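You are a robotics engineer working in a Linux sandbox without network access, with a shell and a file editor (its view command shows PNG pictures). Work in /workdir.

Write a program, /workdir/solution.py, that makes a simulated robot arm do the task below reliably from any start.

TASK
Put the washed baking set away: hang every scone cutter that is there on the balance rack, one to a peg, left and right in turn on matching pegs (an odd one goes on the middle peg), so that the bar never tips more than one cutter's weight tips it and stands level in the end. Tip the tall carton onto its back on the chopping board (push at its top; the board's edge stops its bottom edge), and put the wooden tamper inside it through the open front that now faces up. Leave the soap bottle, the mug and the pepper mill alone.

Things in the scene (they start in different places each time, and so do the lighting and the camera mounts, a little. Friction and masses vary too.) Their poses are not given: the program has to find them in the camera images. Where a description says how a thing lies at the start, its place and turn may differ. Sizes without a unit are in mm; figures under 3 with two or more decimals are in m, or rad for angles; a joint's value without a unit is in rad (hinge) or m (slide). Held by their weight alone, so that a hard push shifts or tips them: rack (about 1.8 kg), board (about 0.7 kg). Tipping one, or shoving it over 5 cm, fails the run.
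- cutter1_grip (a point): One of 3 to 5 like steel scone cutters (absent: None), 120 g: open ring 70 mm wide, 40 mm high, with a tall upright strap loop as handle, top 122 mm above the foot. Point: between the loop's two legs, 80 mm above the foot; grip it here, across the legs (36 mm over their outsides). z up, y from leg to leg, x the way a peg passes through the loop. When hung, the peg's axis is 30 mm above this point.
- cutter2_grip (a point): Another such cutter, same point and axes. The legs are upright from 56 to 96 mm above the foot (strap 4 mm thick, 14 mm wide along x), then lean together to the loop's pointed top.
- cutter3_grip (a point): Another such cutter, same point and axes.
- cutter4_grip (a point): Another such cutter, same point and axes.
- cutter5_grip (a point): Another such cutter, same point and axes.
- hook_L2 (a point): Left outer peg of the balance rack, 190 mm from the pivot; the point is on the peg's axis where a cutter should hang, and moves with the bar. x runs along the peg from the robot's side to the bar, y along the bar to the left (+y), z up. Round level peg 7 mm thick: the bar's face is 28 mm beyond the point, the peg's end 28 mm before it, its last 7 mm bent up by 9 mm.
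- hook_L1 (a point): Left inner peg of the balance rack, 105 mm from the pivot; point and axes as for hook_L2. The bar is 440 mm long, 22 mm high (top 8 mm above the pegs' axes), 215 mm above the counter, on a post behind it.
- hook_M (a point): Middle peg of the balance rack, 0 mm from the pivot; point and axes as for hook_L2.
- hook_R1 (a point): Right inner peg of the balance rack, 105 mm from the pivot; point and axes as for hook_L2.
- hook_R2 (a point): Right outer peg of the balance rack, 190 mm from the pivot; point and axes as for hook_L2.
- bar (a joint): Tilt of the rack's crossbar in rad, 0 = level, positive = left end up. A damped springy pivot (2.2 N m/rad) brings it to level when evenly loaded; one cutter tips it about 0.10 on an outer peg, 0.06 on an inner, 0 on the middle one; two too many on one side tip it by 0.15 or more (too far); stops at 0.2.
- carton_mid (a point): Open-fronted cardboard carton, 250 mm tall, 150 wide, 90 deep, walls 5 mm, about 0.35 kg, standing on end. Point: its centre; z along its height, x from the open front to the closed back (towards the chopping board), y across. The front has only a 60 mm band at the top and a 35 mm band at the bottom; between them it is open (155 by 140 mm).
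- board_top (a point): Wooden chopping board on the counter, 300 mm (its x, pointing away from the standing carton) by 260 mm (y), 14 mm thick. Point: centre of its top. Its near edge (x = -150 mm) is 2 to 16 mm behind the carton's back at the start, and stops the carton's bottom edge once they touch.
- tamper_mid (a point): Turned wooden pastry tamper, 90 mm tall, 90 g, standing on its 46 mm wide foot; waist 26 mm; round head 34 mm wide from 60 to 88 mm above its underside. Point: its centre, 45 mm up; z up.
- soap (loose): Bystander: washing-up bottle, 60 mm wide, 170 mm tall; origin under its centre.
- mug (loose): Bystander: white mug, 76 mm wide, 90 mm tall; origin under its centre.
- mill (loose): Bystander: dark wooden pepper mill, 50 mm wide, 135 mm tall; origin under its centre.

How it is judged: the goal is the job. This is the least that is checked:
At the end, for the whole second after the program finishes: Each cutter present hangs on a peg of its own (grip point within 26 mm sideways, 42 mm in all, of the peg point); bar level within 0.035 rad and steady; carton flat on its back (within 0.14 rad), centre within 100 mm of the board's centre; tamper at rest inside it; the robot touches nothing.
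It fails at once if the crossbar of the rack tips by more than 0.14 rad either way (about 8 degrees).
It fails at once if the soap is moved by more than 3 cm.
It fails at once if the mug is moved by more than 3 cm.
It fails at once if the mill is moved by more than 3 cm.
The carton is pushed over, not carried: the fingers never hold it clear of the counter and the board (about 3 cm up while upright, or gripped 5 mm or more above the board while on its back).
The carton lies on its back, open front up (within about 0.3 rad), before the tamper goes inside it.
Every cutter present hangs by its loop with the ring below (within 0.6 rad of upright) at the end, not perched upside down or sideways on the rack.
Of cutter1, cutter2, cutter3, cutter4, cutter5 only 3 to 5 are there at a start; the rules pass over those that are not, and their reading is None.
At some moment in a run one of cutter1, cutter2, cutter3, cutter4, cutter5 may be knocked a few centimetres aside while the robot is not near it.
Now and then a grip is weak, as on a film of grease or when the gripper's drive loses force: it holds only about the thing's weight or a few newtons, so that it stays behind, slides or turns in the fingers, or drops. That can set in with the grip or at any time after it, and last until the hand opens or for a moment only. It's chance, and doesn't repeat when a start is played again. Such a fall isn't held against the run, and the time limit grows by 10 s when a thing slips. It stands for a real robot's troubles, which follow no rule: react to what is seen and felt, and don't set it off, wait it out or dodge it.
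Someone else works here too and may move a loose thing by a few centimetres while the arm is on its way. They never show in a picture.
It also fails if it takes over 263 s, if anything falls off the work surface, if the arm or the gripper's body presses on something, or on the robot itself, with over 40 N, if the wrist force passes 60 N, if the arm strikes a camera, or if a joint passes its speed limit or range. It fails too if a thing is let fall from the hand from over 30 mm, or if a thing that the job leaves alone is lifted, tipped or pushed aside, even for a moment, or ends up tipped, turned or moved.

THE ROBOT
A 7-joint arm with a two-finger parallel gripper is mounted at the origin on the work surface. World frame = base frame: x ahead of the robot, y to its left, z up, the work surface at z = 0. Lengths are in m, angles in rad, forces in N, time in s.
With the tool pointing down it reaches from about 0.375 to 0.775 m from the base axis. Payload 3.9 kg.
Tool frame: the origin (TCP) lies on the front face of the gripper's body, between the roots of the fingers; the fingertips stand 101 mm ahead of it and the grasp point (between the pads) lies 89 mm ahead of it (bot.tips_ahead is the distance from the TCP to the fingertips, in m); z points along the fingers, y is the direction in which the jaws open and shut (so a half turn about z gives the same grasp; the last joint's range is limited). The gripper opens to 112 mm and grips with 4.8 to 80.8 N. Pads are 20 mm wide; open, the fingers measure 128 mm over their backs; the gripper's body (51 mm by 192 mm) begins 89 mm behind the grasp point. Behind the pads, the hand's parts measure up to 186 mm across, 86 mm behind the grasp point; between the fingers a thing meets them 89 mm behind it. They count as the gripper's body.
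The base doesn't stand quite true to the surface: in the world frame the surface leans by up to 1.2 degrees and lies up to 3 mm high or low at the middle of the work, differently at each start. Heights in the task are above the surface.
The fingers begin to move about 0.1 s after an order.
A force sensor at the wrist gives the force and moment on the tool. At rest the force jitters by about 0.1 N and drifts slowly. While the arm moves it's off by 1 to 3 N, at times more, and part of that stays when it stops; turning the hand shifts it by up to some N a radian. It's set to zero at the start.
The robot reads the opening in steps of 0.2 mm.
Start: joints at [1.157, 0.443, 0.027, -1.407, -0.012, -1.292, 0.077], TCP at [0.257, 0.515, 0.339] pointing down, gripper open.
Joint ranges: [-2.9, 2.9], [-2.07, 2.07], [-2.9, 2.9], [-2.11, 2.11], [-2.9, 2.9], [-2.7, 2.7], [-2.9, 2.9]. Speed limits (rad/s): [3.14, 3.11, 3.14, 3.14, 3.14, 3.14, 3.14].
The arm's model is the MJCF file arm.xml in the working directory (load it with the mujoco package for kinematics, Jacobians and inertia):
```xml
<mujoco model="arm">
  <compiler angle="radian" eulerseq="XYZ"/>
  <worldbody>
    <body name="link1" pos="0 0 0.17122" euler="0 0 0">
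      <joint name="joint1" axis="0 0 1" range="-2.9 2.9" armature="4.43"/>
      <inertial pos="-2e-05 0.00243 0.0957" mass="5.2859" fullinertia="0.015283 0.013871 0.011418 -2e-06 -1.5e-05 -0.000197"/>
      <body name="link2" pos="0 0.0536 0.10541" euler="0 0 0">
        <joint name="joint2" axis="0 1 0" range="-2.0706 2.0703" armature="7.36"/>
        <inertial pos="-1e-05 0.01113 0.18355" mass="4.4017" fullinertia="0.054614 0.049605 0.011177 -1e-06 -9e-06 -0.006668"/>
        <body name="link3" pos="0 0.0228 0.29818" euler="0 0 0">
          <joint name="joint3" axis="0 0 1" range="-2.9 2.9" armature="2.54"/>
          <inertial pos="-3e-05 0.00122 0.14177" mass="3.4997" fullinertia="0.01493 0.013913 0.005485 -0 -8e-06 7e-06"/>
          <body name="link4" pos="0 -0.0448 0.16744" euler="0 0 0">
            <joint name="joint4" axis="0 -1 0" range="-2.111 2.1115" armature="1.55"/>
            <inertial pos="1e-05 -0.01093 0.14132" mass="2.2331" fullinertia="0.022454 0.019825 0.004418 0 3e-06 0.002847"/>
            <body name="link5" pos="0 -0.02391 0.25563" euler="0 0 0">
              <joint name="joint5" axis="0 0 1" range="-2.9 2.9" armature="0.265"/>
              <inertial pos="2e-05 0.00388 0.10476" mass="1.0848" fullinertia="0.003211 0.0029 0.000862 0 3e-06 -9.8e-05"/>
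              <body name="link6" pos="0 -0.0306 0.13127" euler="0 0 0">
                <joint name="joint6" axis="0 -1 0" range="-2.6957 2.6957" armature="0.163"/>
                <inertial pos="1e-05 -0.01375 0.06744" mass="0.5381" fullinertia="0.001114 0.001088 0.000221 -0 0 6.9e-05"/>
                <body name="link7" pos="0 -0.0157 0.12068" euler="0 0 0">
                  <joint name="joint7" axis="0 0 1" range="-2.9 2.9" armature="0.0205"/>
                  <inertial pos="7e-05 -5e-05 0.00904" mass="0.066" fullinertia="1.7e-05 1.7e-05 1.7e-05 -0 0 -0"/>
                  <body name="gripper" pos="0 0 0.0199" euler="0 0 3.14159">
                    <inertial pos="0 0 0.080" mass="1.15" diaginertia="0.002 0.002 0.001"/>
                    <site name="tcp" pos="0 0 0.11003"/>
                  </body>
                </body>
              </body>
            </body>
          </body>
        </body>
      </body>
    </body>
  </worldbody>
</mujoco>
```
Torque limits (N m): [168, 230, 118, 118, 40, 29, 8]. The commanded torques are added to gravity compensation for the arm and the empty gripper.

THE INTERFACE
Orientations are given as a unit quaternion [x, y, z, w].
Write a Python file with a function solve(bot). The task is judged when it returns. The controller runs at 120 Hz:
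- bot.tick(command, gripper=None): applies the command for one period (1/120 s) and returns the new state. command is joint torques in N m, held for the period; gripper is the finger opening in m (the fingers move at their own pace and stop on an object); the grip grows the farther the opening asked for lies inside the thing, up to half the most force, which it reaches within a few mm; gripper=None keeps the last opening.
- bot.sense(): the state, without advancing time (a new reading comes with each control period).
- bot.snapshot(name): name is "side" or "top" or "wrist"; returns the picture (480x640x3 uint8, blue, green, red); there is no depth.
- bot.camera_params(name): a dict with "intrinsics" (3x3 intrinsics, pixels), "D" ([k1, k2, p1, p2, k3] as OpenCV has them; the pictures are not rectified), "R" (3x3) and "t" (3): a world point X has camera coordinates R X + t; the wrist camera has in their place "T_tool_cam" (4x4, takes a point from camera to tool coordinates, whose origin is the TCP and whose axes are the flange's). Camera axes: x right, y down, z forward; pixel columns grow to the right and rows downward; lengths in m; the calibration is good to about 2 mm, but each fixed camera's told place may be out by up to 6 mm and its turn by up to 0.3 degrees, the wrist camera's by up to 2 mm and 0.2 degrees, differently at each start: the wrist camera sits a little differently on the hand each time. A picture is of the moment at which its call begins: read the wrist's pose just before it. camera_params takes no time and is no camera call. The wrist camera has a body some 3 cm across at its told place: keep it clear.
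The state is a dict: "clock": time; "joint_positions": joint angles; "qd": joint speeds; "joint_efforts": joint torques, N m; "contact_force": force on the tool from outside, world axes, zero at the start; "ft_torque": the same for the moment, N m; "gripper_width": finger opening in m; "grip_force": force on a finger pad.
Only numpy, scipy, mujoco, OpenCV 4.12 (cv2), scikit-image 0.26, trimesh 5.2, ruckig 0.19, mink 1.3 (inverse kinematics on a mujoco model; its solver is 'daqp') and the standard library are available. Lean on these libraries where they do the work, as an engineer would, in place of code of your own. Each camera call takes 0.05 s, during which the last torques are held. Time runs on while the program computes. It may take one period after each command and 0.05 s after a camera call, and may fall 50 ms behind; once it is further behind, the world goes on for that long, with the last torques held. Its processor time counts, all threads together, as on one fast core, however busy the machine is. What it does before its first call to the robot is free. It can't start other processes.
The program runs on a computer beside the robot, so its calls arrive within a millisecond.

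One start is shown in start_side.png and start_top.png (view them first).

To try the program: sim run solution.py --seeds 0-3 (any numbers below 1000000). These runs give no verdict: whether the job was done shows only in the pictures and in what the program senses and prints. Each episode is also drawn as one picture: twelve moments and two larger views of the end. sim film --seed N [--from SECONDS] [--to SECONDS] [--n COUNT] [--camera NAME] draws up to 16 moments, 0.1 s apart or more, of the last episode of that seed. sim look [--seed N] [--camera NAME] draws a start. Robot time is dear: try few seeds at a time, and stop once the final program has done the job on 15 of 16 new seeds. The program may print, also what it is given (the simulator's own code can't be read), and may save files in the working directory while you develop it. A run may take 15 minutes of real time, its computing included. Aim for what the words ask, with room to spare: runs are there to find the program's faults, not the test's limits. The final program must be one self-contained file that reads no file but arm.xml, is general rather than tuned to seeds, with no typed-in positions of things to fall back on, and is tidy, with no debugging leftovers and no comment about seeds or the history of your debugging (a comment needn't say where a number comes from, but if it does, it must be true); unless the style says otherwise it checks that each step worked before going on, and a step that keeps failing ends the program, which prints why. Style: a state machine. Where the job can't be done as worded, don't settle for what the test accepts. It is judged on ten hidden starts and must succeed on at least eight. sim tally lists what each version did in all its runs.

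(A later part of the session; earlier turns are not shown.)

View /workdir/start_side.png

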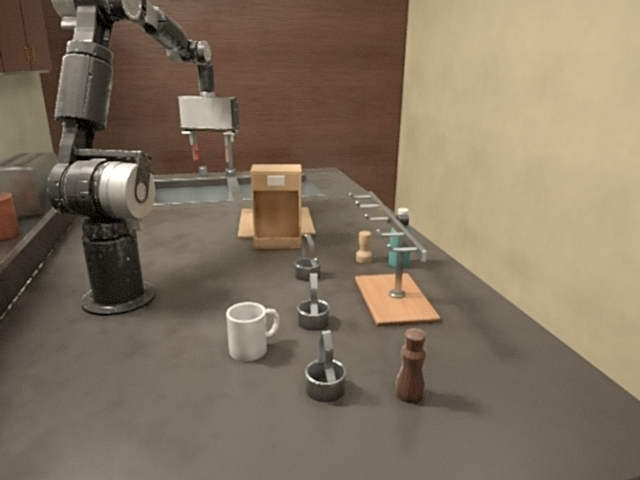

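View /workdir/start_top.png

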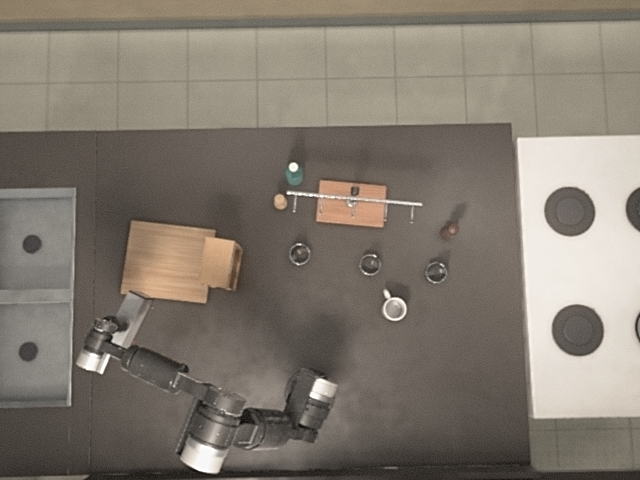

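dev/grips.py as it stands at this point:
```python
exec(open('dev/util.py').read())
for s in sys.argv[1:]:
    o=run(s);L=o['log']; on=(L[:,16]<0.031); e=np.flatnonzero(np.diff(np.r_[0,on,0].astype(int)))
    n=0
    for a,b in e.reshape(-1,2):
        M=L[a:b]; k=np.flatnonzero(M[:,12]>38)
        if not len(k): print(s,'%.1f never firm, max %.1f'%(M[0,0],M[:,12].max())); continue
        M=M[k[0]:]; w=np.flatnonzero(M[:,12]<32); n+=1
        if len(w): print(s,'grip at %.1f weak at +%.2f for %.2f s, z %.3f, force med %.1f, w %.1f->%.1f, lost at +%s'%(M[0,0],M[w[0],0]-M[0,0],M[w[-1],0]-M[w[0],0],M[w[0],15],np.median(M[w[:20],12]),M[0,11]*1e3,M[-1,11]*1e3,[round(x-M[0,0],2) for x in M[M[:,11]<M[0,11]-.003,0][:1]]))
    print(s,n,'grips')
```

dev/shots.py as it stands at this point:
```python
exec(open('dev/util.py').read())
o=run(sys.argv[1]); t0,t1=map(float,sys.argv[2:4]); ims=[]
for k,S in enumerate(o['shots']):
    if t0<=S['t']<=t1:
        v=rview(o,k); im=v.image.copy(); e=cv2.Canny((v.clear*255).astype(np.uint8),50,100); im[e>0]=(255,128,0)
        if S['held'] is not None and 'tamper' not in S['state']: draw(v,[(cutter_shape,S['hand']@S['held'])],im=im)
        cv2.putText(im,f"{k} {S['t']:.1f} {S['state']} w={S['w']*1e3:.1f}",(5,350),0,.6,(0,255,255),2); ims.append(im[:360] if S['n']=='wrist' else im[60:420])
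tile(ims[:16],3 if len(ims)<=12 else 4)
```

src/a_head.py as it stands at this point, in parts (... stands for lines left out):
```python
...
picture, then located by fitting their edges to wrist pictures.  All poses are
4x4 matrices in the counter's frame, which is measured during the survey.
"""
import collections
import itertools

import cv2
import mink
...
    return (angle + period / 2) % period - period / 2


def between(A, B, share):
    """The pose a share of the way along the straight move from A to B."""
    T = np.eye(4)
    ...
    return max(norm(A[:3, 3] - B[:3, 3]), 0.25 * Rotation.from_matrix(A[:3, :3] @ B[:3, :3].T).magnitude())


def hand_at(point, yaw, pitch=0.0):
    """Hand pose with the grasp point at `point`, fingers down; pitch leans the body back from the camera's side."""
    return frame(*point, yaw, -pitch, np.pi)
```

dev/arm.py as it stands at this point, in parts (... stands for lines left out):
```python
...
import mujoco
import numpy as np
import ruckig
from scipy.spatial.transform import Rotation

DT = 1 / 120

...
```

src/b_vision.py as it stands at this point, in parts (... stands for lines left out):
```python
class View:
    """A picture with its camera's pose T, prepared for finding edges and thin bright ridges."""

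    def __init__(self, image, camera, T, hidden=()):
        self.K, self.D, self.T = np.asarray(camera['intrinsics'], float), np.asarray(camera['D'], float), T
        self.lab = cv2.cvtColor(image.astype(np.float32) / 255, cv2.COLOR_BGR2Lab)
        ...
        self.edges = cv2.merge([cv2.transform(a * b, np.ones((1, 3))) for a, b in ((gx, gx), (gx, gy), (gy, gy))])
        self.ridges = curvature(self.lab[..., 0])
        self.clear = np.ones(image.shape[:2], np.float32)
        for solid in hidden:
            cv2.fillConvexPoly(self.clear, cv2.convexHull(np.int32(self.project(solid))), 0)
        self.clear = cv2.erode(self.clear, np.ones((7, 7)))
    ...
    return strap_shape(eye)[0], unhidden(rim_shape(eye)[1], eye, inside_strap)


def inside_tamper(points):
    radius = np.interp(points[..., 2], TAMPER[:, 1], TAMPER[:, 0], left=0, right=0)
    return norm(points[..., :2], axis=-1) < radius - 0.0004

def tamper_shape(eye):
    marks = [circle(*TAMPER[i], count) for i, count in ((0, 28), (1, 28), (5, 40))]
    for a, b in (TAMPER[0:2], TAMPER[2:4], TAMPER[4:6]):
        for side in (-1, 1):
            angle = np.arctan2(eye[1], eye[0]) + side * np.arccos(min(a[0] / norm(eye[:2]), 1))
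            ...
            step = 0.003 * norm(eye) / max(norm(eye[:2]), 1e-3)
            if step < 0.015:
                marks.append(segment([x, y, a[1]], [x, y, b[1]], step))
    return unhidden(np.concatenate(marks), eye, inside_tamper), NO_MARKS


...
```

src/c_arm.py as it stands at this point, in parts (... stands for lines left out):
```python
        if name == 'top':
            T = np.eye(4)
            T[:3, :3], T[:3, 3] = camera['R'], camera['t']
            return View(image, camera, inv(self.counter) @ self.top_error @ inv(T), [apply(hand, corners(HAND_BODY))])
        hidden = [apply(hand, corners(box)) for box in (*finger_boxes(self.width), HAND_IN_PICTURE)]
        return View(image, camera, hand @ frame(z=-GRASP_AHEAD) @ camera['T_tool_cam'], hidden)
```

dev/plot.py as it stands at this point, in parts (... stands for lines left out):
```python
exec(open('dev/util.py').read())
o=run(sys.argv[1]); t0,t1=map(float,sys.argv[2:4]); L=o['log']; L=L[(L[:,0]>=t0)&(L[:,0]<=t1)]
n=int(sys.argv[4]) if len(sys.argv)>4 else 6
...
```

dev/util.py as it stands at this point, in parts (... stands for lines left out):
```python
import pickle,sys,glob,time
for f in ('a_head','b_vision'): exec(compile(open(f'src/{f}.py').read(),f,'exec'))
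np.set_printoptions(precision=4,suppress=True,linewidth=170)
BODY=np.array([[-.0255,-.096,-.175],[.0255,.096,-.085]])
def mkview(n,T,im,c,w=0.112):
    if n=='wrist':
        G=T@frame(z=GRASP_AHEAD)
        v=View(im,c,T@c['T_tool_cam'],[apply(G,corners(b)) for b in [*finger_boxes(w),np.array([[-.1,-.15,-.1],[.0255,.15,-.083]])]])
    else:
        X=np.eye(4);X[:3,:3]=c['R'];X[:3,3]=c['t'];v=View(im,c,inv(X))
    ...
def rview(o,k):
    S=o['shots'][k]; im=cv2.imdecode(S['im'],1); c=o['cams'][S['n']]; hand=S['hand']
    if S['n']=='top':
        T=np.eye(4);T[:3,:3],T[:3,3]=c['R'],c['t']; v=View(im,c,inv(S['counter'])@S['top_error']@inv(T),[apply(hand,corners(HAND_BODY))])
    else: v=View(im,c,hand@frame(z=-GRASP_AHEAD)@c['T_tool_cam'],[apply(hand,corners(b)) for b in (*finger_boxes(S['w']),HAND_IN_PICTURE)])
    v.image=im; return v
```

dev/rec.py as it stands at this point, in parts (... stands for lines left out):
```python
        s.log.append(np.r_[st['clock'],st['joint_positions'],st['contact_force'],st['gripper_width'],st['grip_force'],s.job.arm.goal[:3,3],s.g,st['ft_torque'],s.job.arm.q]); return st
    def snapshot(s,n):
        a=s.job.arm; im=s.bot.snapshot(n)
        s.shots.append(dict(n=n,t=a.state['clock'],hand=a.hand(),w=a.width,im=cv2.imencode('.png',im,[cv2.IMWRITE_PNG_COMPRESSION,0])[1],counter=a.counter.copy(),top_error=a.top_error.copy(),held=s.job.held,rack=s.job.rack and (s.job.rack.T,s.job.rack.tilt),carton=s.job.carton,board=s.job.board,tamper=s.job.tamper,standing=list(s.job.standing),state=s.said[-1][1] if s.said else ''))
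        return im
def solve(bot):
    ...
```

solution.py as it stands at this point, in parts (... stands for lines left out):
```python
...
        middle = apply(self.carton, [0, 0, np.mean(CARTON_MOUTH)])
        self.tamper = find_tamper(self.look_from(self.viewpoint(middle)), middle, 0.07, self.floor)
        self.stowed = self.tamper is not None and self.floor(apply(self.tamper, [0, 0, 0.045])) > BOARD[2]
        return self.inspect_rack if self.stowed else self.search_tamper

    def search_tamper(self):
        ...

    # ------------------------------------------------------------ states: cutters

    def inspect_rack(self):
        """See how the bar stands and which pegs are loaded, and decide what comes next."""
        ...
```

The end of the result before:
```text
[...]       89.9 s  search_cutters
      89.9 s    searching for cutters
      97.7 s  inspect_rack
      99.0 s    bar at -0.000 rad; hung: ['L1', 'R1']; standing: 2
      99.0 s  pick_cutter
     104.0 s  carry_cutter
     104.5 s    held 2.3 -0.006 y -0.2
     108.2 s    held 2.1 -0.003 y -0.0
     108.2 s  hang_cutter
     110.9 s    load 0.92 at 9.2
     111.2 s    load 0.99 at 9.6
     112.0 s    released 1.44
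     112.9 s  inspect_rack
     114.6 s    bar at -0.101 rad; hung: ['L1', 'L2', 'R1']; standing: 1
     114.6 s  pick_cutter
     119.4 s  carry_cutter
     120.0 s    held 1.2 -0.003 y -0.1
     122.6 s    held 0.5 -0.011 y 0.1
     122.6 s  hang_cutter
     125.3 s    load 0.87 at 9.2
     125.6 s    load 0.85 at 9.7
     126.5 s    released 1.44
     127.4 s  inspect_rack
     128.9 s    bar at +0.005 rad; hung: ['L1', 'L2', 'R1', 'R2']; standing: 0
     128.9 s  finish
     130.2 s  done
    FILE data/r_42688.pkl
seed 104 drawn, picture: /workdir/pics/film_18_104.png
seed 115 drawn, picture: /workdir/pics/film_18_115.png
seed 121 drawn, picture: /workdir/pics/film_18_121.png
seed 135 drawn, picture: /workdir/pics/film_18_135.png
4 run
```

```bash
cd /workdir; python3 dev/grips.py 6 104 121 135; python3 dev/shots.py 121 26 70; cp m.png m2.png; python3 dev/shots.py 135 29 62; cp m.png m3.png;  python3 dev/shots.py 104 20 47
```

View /workdir/m2.png

View /workdir/m3.png

View /workdir/m.png

```text
6 grip at 20.9 weak at +0.19 for 0.89 s, z 0.074, force med 10.5, w 33.4->23.1, lost at +[np.float64(0.43)]
6 7 grips
104 2 grips
121 2 grips
135 6 grips
```

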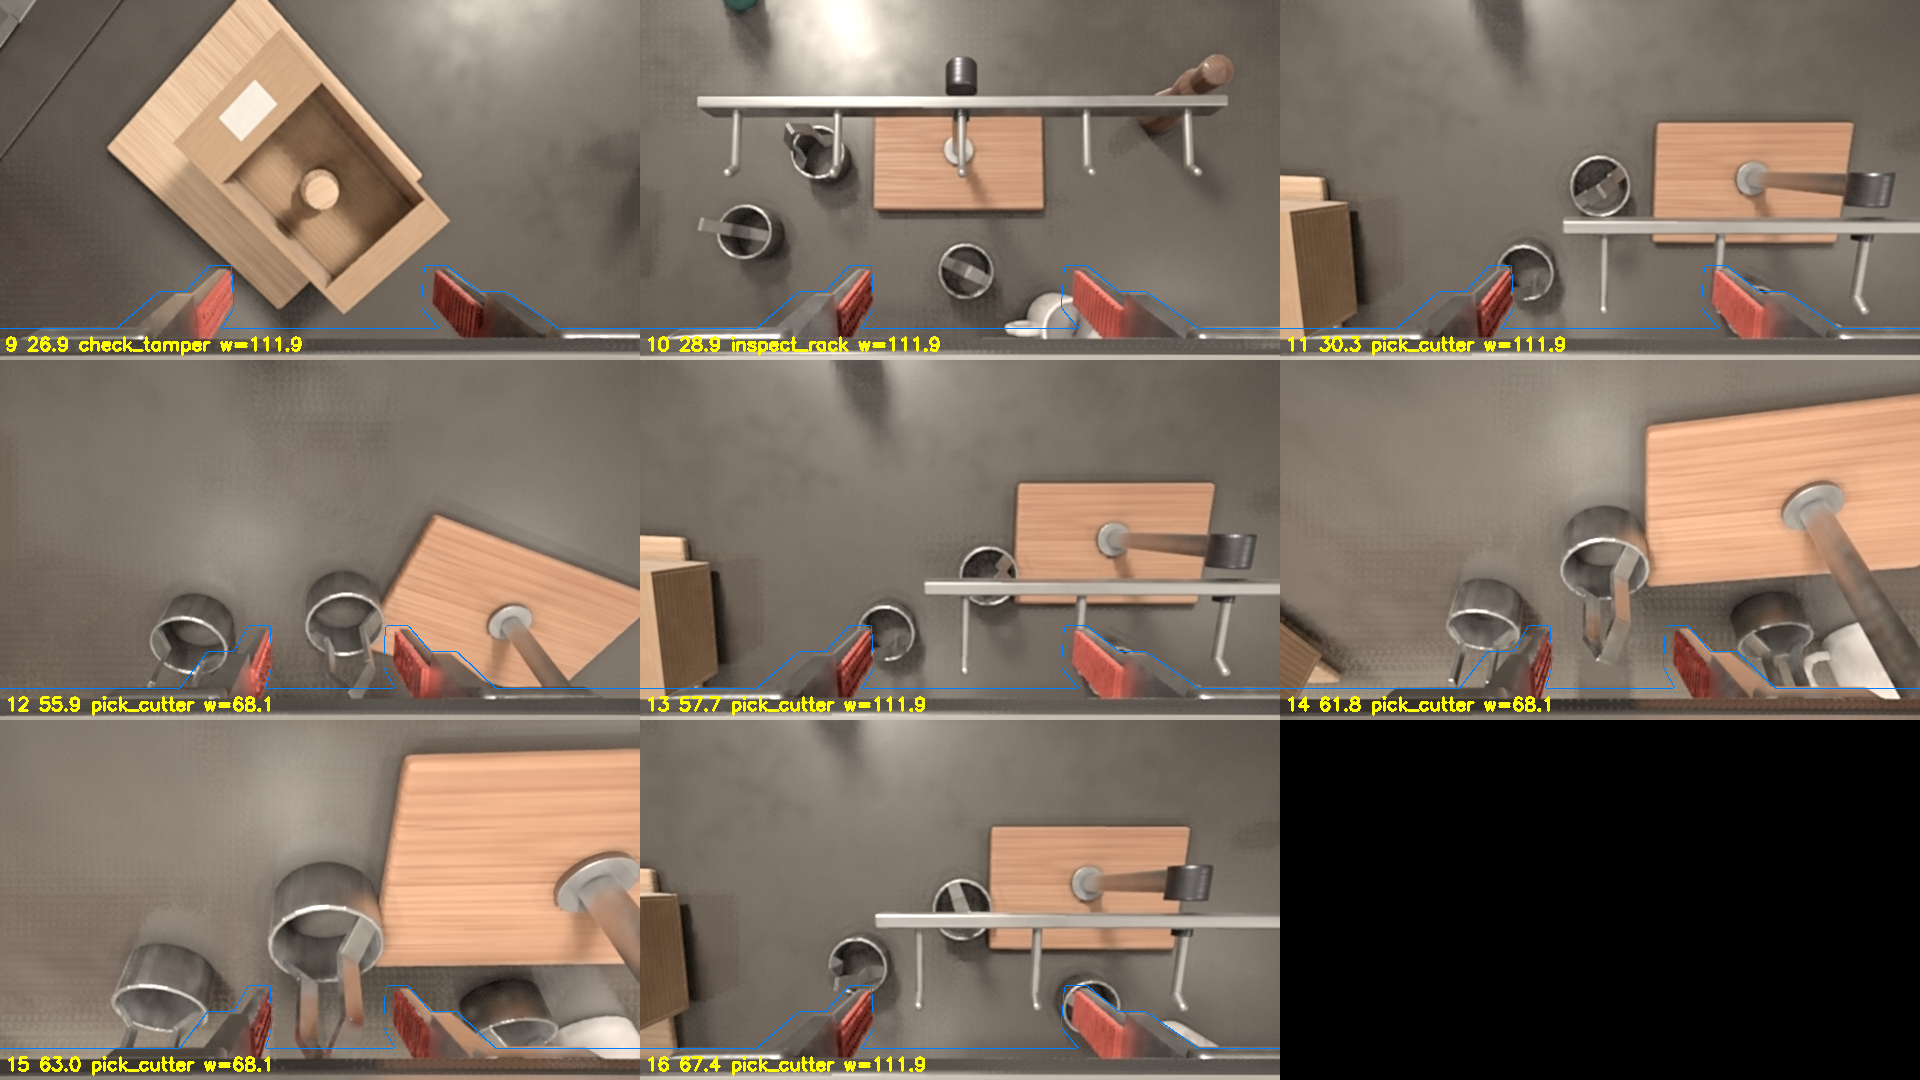

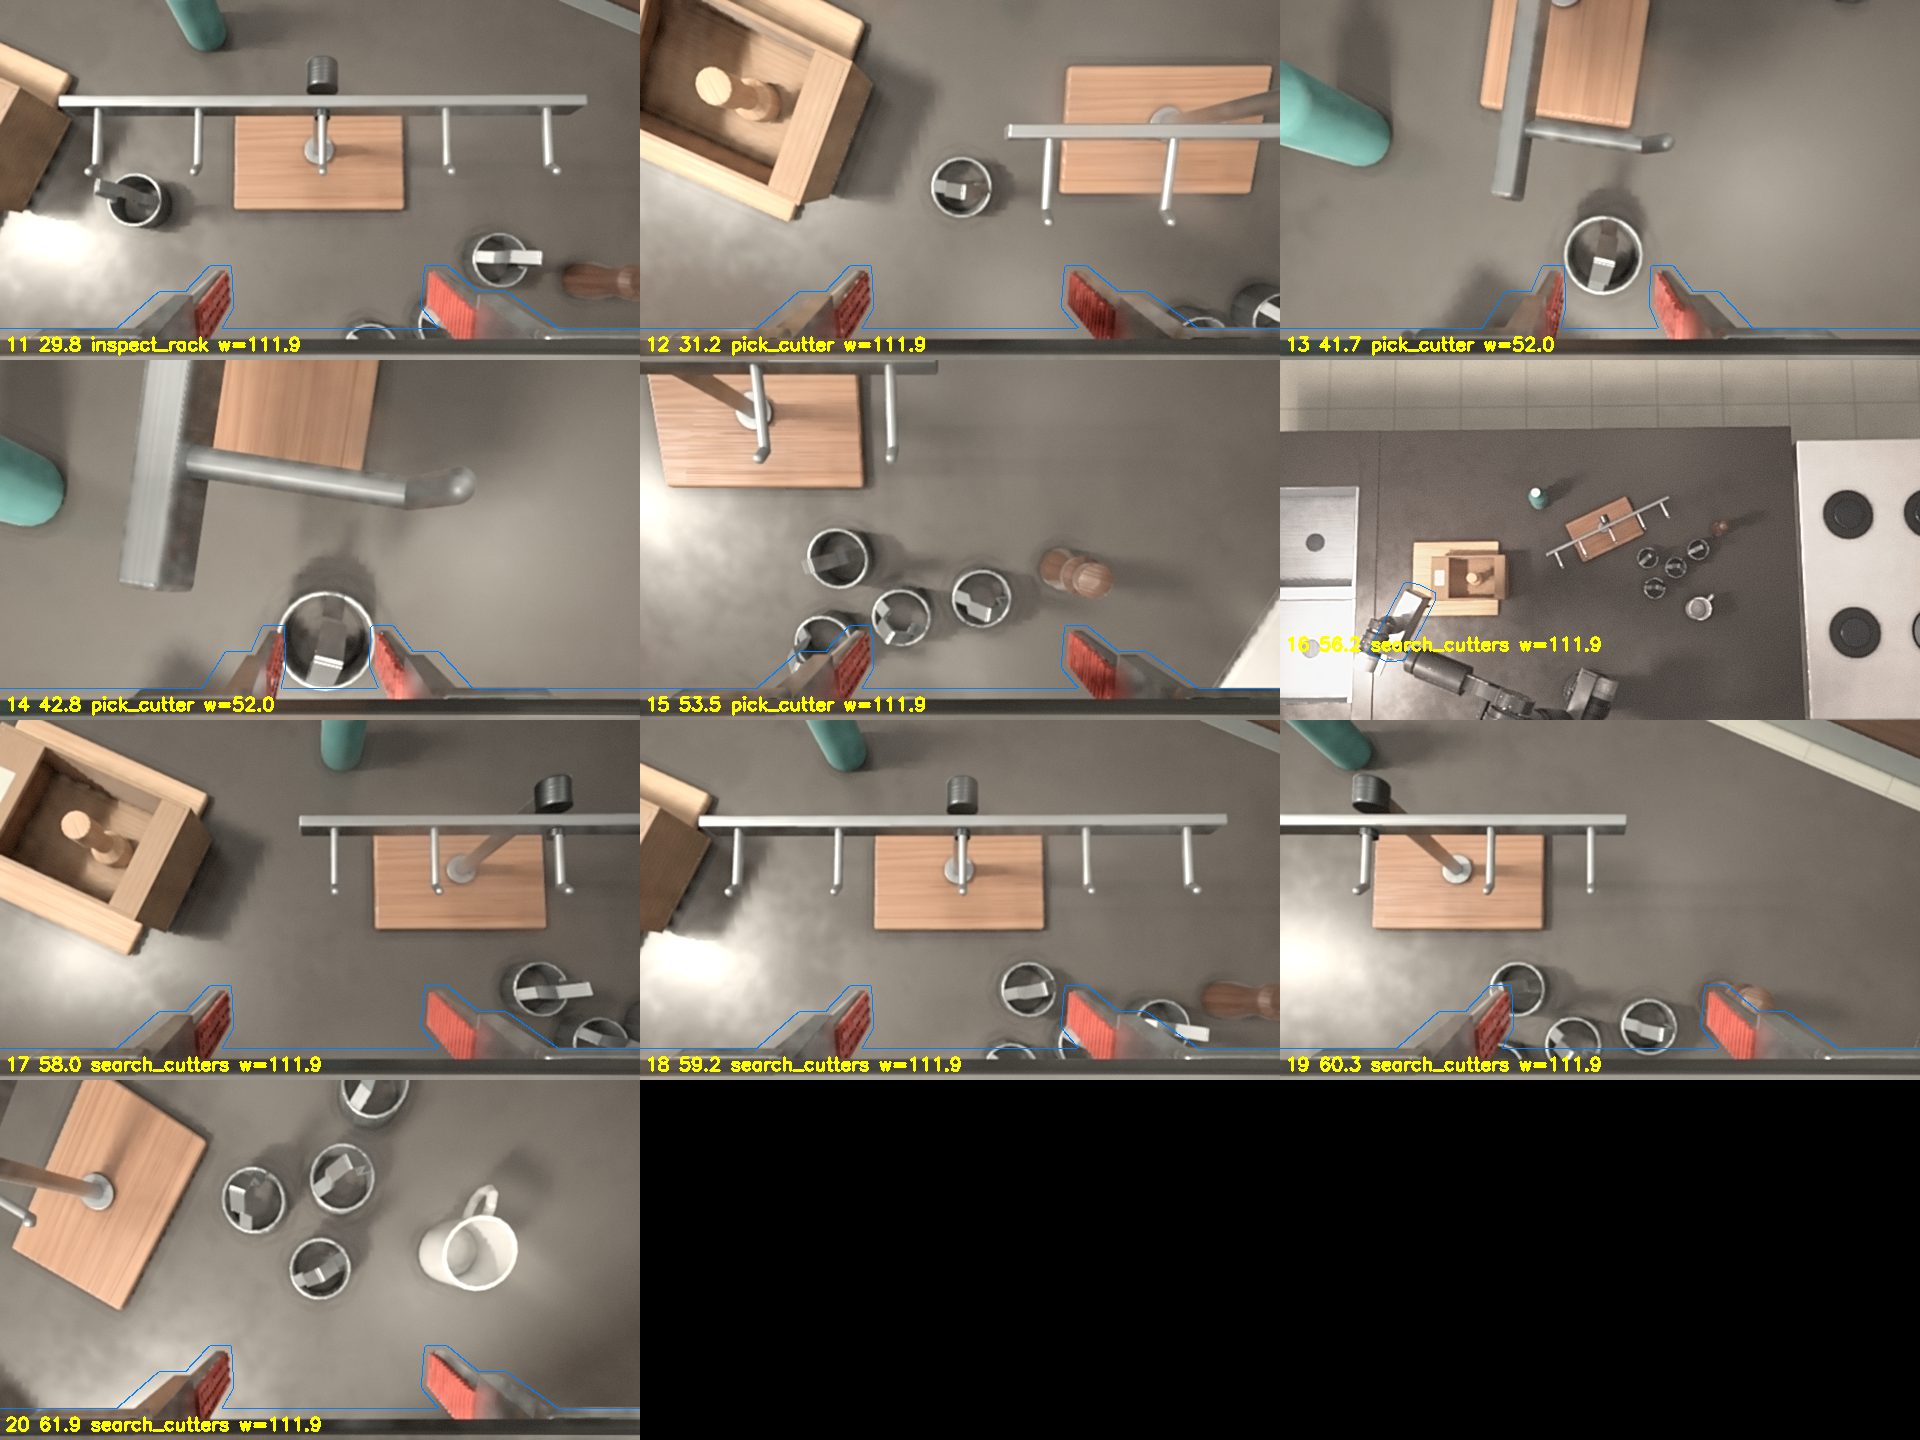

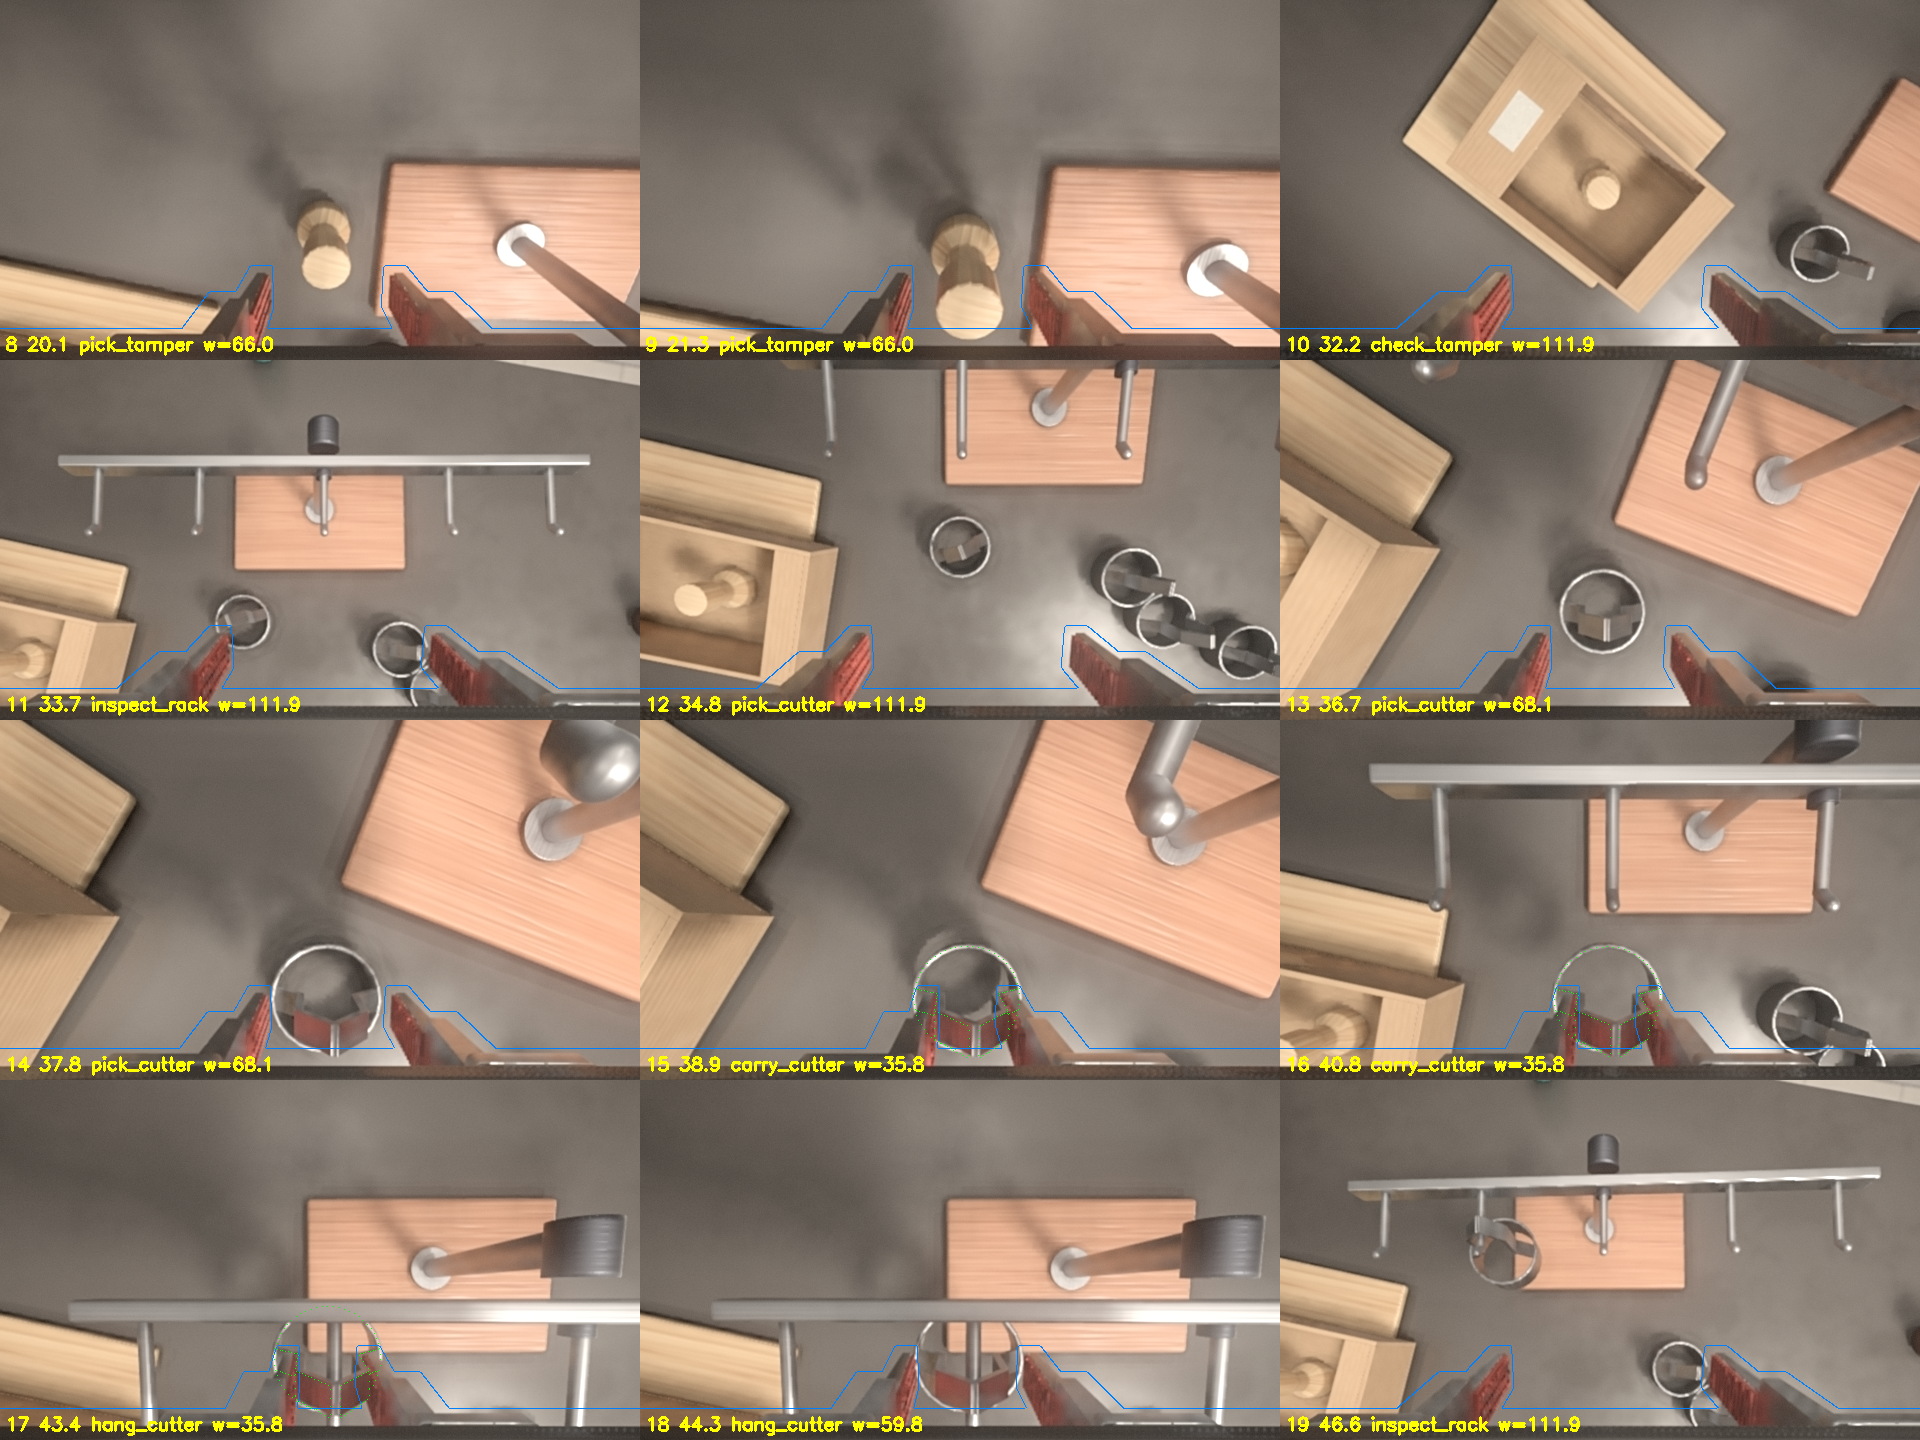

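```bash
cd /workdir; python3 - <<'E'
s=open('src/a_head.py').read()
a=s.index("def frame"); b=s.index("def apply")
s=s[:a]+'''def rotation(x, y, z):
    return cv2.Rodrigues(np.array([x, y, z], float))[0]


def frame(x=0.0, y=0.0, z=0.0, yaw=0.0, pitch=0.0, roll=0.0):
    T = np.eye(4)
    if yaw or pitch or roll:
        T[:3, :3] = rotation(0, 0, yaw) @ rotation(0, pitch, 0) @ rotation(roll, 0, 0)
    T[:3, 3] = x, y, z
    return T


'''+s[b:]
a=s.index("def between"); b=s.index("def hand_at")
s=s[:a]+'''def turn_between(A, B):
    return cv2.Rodrigues(B[:3, :3] @ A[:3, :3].T)[0].ravel()


def between(A, B, share):
    """The pose a share of the way along the straight move from A to B."""
    T = A + share * (B - A)
    T[:3, :3] = rotation(*share * turn_between(A, B)) @ A[:3, :3]
    return T


def separation(A, B):
    """Distance between two poses, with a radian counted as 0.25 m."""
    return max(norm(A[:3, 3] - B[:3, 3]), 0.25 * norm(turn_between(A, B)))


'''+s[b:]
s=s.replace("from scipy.spatial.transform import Rotation\n","").replace("import collections\n","import collections\nimport copy\n")
open('src/a_head.py','w').write(s)
s=open('src/b_vision.py').read()
s=s.replace("def __init__(self, image, camera, T, hidden=()):","def __init__(self, image, camera, T):")
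a=s.index("        for solid in hidden"); b=s.index("    @property")
s=s[:a]+'''
    def without(self, solids):
        """The same view, blind to wherever it shows the convex solids (each given by points)."""
        view, clear = copy.copy(self), np.ones_like(self.clear)
        for points in solids:
            if ((points - self.eye) @ self.T[:3, 2] > 0.01).any():
                cv2.fillConvexPoly(clear, cv2.convexHull(np.int32(self.project(points))), 0)
        view.clear = self.clear * cv2.erode(clear, np.ones((7, 7)))
        return view

'''+s[b:]
s=s.replace('''def inside_tamper''','''def inside_ring(points):
    return (np.abs(norm(points[..., :2], axis=-1) - 0.0335) < 0.0012) & (points[..., 2] > 0) & (points[..., 2] < RIM_HEIGHT)


def flanks(radius, bottom, top, eye):
    """Marks on the two sides of an upright cylinder's outline; none if it is seen nearly end on."""
    step = 0.003 * norm(eye) / max(norm(eye[:2]), 1e-3)
    angles = np.arctan2(eye[1], eye[0]) + np.array([-1, 1]) * np.arccos(min(radius / norm(eye[:2]), 1))
    places = radius * np.c_[np.cos(angles), np.sin(angles)]
    return [segment([*place, bottom], [*place, top], step) for place in places if step < 0.015]


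def ring_shape(eye):
    """The cutter's ring by its edges, as seen from any side."""
    marks = np.concatenate([circle(0.035, z, 40) for z in (0, RIM_HEIGHT)] + flanks(0.035, 0, RIM_HEIGHT, eye))
    return unhidden(marks, eye, inside_ring), NO_MARKS


def whole_cutter_shape(eye):
    """Ring and loop by their edges, with the loop's narrow sides as ridges when they face the eye."""
    middle = STRAP - [0.002, 0.001]
    sides = [segment([np.sign(eye[0]) * 0.007, s * a[0], a[1]], [np.sign(eye[0]) * 0.007, s * b[0], b[1]], 0.003)
             for s in (-1, 1) for a, b in zip(middle, middle[1:]) if abs(eye[0]) > 0.4 * norm(eye)]
    edges, ridges = (unhidden(marks, eye, inside_ring) for marks in (strap_shape(eye)[0], np.concatenate([NO_MARKS, *sides])))
    return np.concatenate([ring_shape(eye)[0], edges]), ridges


def inside_tamper''')
a=s.index("    for a, b in (TAMPER[0:2]"); b=s.index("    return unhidden(np.concatenate(marks), eye, inside_tamper)")
s=s[:a]+'''    for (radius, bottom), (_, top) in TAMPER.reshape(3, 2, 2):
        marks += flanks(radius, bottom, top, eye)
'''+s[b:]
open('src/b_vision.py','w').write(s)
s=open('src/c_arm.py').read()
s=s.replace("inv(T), [apply(hand, corners(HAND_BODY))])","inv(T)).without([apply(hand, corners(HAND_BODY))])").replace("camera['T_tool_cam'], hidden)","camera['T_tool_cam']).without(hidden)")
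open('src/c_arm.py','w').write(s)
s=open('dev/util.py').read()
s=s.replace("import pickle,sys,glob,time","import pickle,sys,glob,time\nfrom scipy.spatial.transform import Rotation")
s=s.replace("@inv(T),[apply(hand,corners(HAND_BODY))])","@inv(T)).without([apply(hand,corners(HAND_BODY))])").replace("@c['T_tool_cam'],[apply","@c['T_tool_cam']).without([apply")
open('dev/util.py','w').write(s)
s=open('dev/rec.py').read()
s=s.replace("cv2.imencode('.png',im,[cv2.IMWRITE_PNG_COMPRESSION,0])","cv2.imencode('.jpg',im,[cv2.IMWRITE_JPEG_QUALITY,98,cv2.IMWRITE_JPEG_SAMPLING_FACTOR,cv2.IMWRITE_JPEG_SAMPLING_FACTOR_444])")
open('dev/rec.py','w').write(s)
E
cat > dev/t9.py <<'E'
exec(open('dev/util.py').read())
for s in (5,6,104,135,121):
  o=run(s)
  for k,S in enumerate(o['shots']):
    if S['state']=='inspect_rack':
        v=rview(o,k); r=Rack(*S['rack']).followed([v]); out=[]
        v=v.without([apply(r.bar,corners(BAR))]+[apply(r.bar,corners(np.array([[-.031,y-.002,-.002],[.028,y+.002,.005]]))) for y in PEGS.values()])
        for n in PEGS:
            T=frame(*(r.peg(n)-[0,0,CUTTER_HANG]),heading(r.T))
            sh=lambda e:(np.concatenate([strap_shape(e)[0],ring_shape(e)[0]]),cutter_shape(e)[1])
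            T=search([v],sh,[turned(T,a) for a in(-.15,0,.15)],cells((-.02,-.005),(.021,.0051),.0015).reshape(-1,2)@r.T[:3,:2].T)
            T=refine([v],sh,T,[.002,.002,.002,.05,.02,.02],(2,1.5))
            out.append('%.2f(%.2f %.2f %.2f)'%tuple(evidence([v],x,T)[0] for x in(sh,rim_shape,ring_shape,strap_shape)))
        print(s,k,'%+.3f %.2f'%(r.tilt,r.evidence([rview(o,k)])),*out)
E
python3 dev/t9.py
cat > dev/t10.py <<'E'
exec(open('dev/util.py').read())
o=run('top5'); ims=[]
def lying(x,y,yaw,tilt=0,roll=0): return frame(x,y,0.035*np.cos(tilt)+0.02*np.sin(tilt),yaw,np.pi/2+tilt)@frame(z=-.02,yaw=roll)
for k in (17,18,20,22):
    v=rview(o,k); r=Rack(*o['shots'][k]['rack'])
    v=v.without([apply(r.bar,corners(BAR))]+[apply(r.bar,corners(np.array([[-.031,y-.002,-.002],[.028,y+.002,.005]]))) for y in PEGS.values()])
    p=apply(r.T,[-.03,.17,0]); t=time.time()
    T=search([v],ring_shape,[lying(*p[:2],a) for a in np.arange(0,np.pi,.1)],offsets(.05,.0025))
    T=refine([v],ring_shape,T,[.004,.004,.001,.05,0,0]); c=apply(T,[0,0,.02]); yaw=np.arctan2(T[1,2],T[0,2]); e=evidence([v],ring_shape,T)
    P=[lying(*c[:2],yaw+f,ti,ro) for f in(0,np.pi) for ti in (0,.33) for ro in np.arange(0,np.pi,.2)]
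    sc=np.array([evidence([v],whole_cutter_shape,T,offsets(.002,.002)).max() for T in P]); print(sc.reshape(4,-1).max(1))
    T=refine([v],whole_cutter_shape,P[sc.argmax()],[.003,.003,.001,.04,0.03,0.03])
    print(k,e,evidence([v],whole_cutter_shape,T),apply(T,[0,0,.02]),T[:3,2],T[:3,1],time.time()-t)
    ims.append(crop(v,[(whole_cutter_shape,T)],apply(T,[0,0,.05]),60,4))
tile(ims,4)
E
python3 dev/t10.py
```

View /workdir/m.png

```text
5 10 -0.000 0.70 0.05(0.01 0.01 0.12) 0.06(0.01 0.07 0.08) 0.12(0.08 0.13 0.15) 0.04(0.01 0.03 0.08) 0.08(0.01 0.04 0.15)
5 19 -0.056 0.68 0.06(0.00 0.02 0.14) 0.60(0.68 0.68 0.47) 0.13(0.08 0.15 0.13) 0.04(0.00 0.03 0.07) 0.10(0.00 0.08 0.18)
5 28 +0.000 0.66 0.05(0.00 0.02 0.11) 0.61(0.67 0.69 0.47) 0.13(0.01 0.13 0.19) 0.58(0.69 0.64 0.45) 0.08(0.02 0.05 0.14)
5 37 +0.001 0.65 0.05(0.01 0.02 0.09) 0.61(0.66 0.70 0.47) 0.56(0.71 0.64 0.42) 0.58(0.72 0.64 0.44) 0.08(0.01 0.04 0.16)
6 17 -0.001 0.71 0.07(0.02 0.09 0.08) 0.08(0.03 0.06 0.14) 0.12(0.03 0.13 0.17) 0.05(0.01 0.03 0.09) 0.05(0.01 0.04 0.09)
6 26 -0.054 0.68 0.07(0.01 0.03 0.14) 0.58(0.66 0.60 0.50) 0.12(0.03 0.13 0.17) 0.04(0.01 0.03 0.07) 0.06(0.02 0.06 0.10)
6 35 -0.000 0.65 0.05(0.02 0.02 0.11) 0.59(0.68 0.63 0.48) 0.12(0.03 0.13 0.18) 0.58(0.73 0.66 0.40) 0.07(0.02 0.06 0.10)
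6 46 -0.098 0.60 0.62(0.68 0.58 0.57) 0.60(0.71 0.65 0.47) 0.12(0.08 0.16 0.12) 0.58(0.70 0.65 0.42) 0.06(0.01 0.04 0.11)
6 57 +0.005 0.59 0.59(0.63 0.58 0.52) 0.60(0.67 0.64 0.48) 0.12(0.08 0.17 0.12) 0.63(0.73 0.66 0.52) 0.63(0.67 0.57 0.59)
6 66 +0.006 0.58 0.60(0.62 0.57 0.54) 0.59(0.68 0.64 0.45) 0.52(0.54 0.59 0.46) 0.63(0.72 0.67 0.53) 0.63(0.67 0.59 0.55)
104 11 +0.003 0.67 0.05(0.01 0.02 0.11) 0.05(0.01 0.05 0.09) 0.12(0.08 0.14 0.12) 0.03(0.02 0.02 0.06) 0.04(0.01 0.02 0.10)
104 19 -0.052 0.65 0.07(0.02 0.03 0.15) 0.58(0.55 0.63 0.53) 0.11(0.08 0.14 0.12) 0.04(0.01 0.02 0.07) 0.04(0.00 0.02 0.08)
104 25 -0.052 0.65 0.06(0.01 0.03 0.12) 0.57(0.55 0.60 0.53) 0.11(0.08 0.14 0.12) 0.03(0.01 0.02 0.06) 0.04(0.01 0.01 0.10)
104 31 -0.052 0.65 0.06(0.02 0.03 0.12) 0.56(0.56 0.61 0.50) 0.12(0.08 0.14 0.12) 0.04(0.02 0.02 0.06) 0.04(0.00 0.02 0.09)
104 37 -0.052 0.65 0.06(0.02 0.03 0.12) 0.57(0.57 0.62 0.51) 0.11(0.08 0.14 0.11) 0.04(0.01 0.02 0.07) 0.04(0.00 0.02 0.09)
104 43 -0.052 0.65 0.06(0.02 0.02 0.12) 0.57(0.57 0.62 0.51) 0.12(0.08 0.14 0.12) 0.04(0.02 0.02 0.07) 0.05(0.01 0.02 0.10)
135 11 -0.003 0.73 0.18(0.07 0.21 0.24) 0.07(0.03 0.09 0.09) 0.15(0.08 0.20 0.17) 0.05(0.01 0.04 0.09) 0.05(0.01 0.03 0.11)
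135 21 -0.003 0.74 0.12(0.02 0.09 0.22) 0.06(0.02 0.06 0.09) 0.16(0.10 0.21 0.16) 0.05(0.01 0.05 0.08) 0.05(0.00 0.02 0.11)
135 29 -0.058 0.71 0.10(0.01 0.06 0.22) 0.67(0.71 0.66 0.64) 0.16(0.08 0.19 0.18) 0.04(0.01 0.03 0.07) 0.04(0.00 0.02 0.10)
135 37 -0.001 0.70 0.11(0.03 0.09 0.20) 0.64(0.69 0.66 0.57) 0.16(0.09 0.19 0.18) 0.58(0.59 0.58 0.57) 0.06(0.01 0.05 0.12)
135 43 -0.000 0.70 0.12(0.02 0.09 0.22) 0.66(0.69 0.68 0.59) 0.16(0.09 0.18 0.18) 0.61(0.63 0.57 0.60) 0.08(0.01 0.06 0.15)
135 51 -0.101 0.67 0.69(0.70 0.70 0.61) 0.62(0.67 0.60 0.58) 0.16(0.07 0.18 0.18) 0.58(0.60 0.55 0.58) 0.04(0.00 0.03 0.09)
135 59 +0.005 0.65 0.66(0.70 0.71 0.53) 0.65(0.70 0.66 0.58) 0.16(0.08 0.19 0.18) 0.60(0.62 0.58 0.61) 0.57(0.55 0.48 0.60)
121 10 -0.000 0.74 0.12(0.09 0.17 0.08) 0.12(0.02 0.03 0.25) 0.15(0.09 0.17 0.16) 0.04(0.01 0.04 0.06) 0.06(0.03 0.06 0.08)
[0.5993 0.418  0.2729 0.1719]
17 [0.5694] [0.6395] [ 0.582  -0.0288  0.0348] [ 0.7849  0.6195 -0.0142] [ 0.4761 -0.5882  0.6537] 2.116908073425293
[0.6113 0.4214 0.3316 0.1661]
18 [0.588] [0.644] [ 0.5826 -0.0279  0.0348] [ 0.7874  0.6164 -0.0084] [ 0.4689 -0.5899  0.6574] 1.920459508895874
[0.6707 0.4764 0.2508 0.1593]
20 [0.5165] [0.6747] [ 0.5825 -0.0283  0.0351] [0.7831 0.6218 0.0002] [ 0.4684 -0.5901  0.6575] 2.182628870010376
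[0.5979 0.3212 0.3573 0.1608]
22 [0.6336] [0.5898] [ 0.5827 -0.027   0.0352] [0.7845 0.6201 0.0094] [ 0.4502 -0.5799  0.679 ] 2.2291476726531982
```

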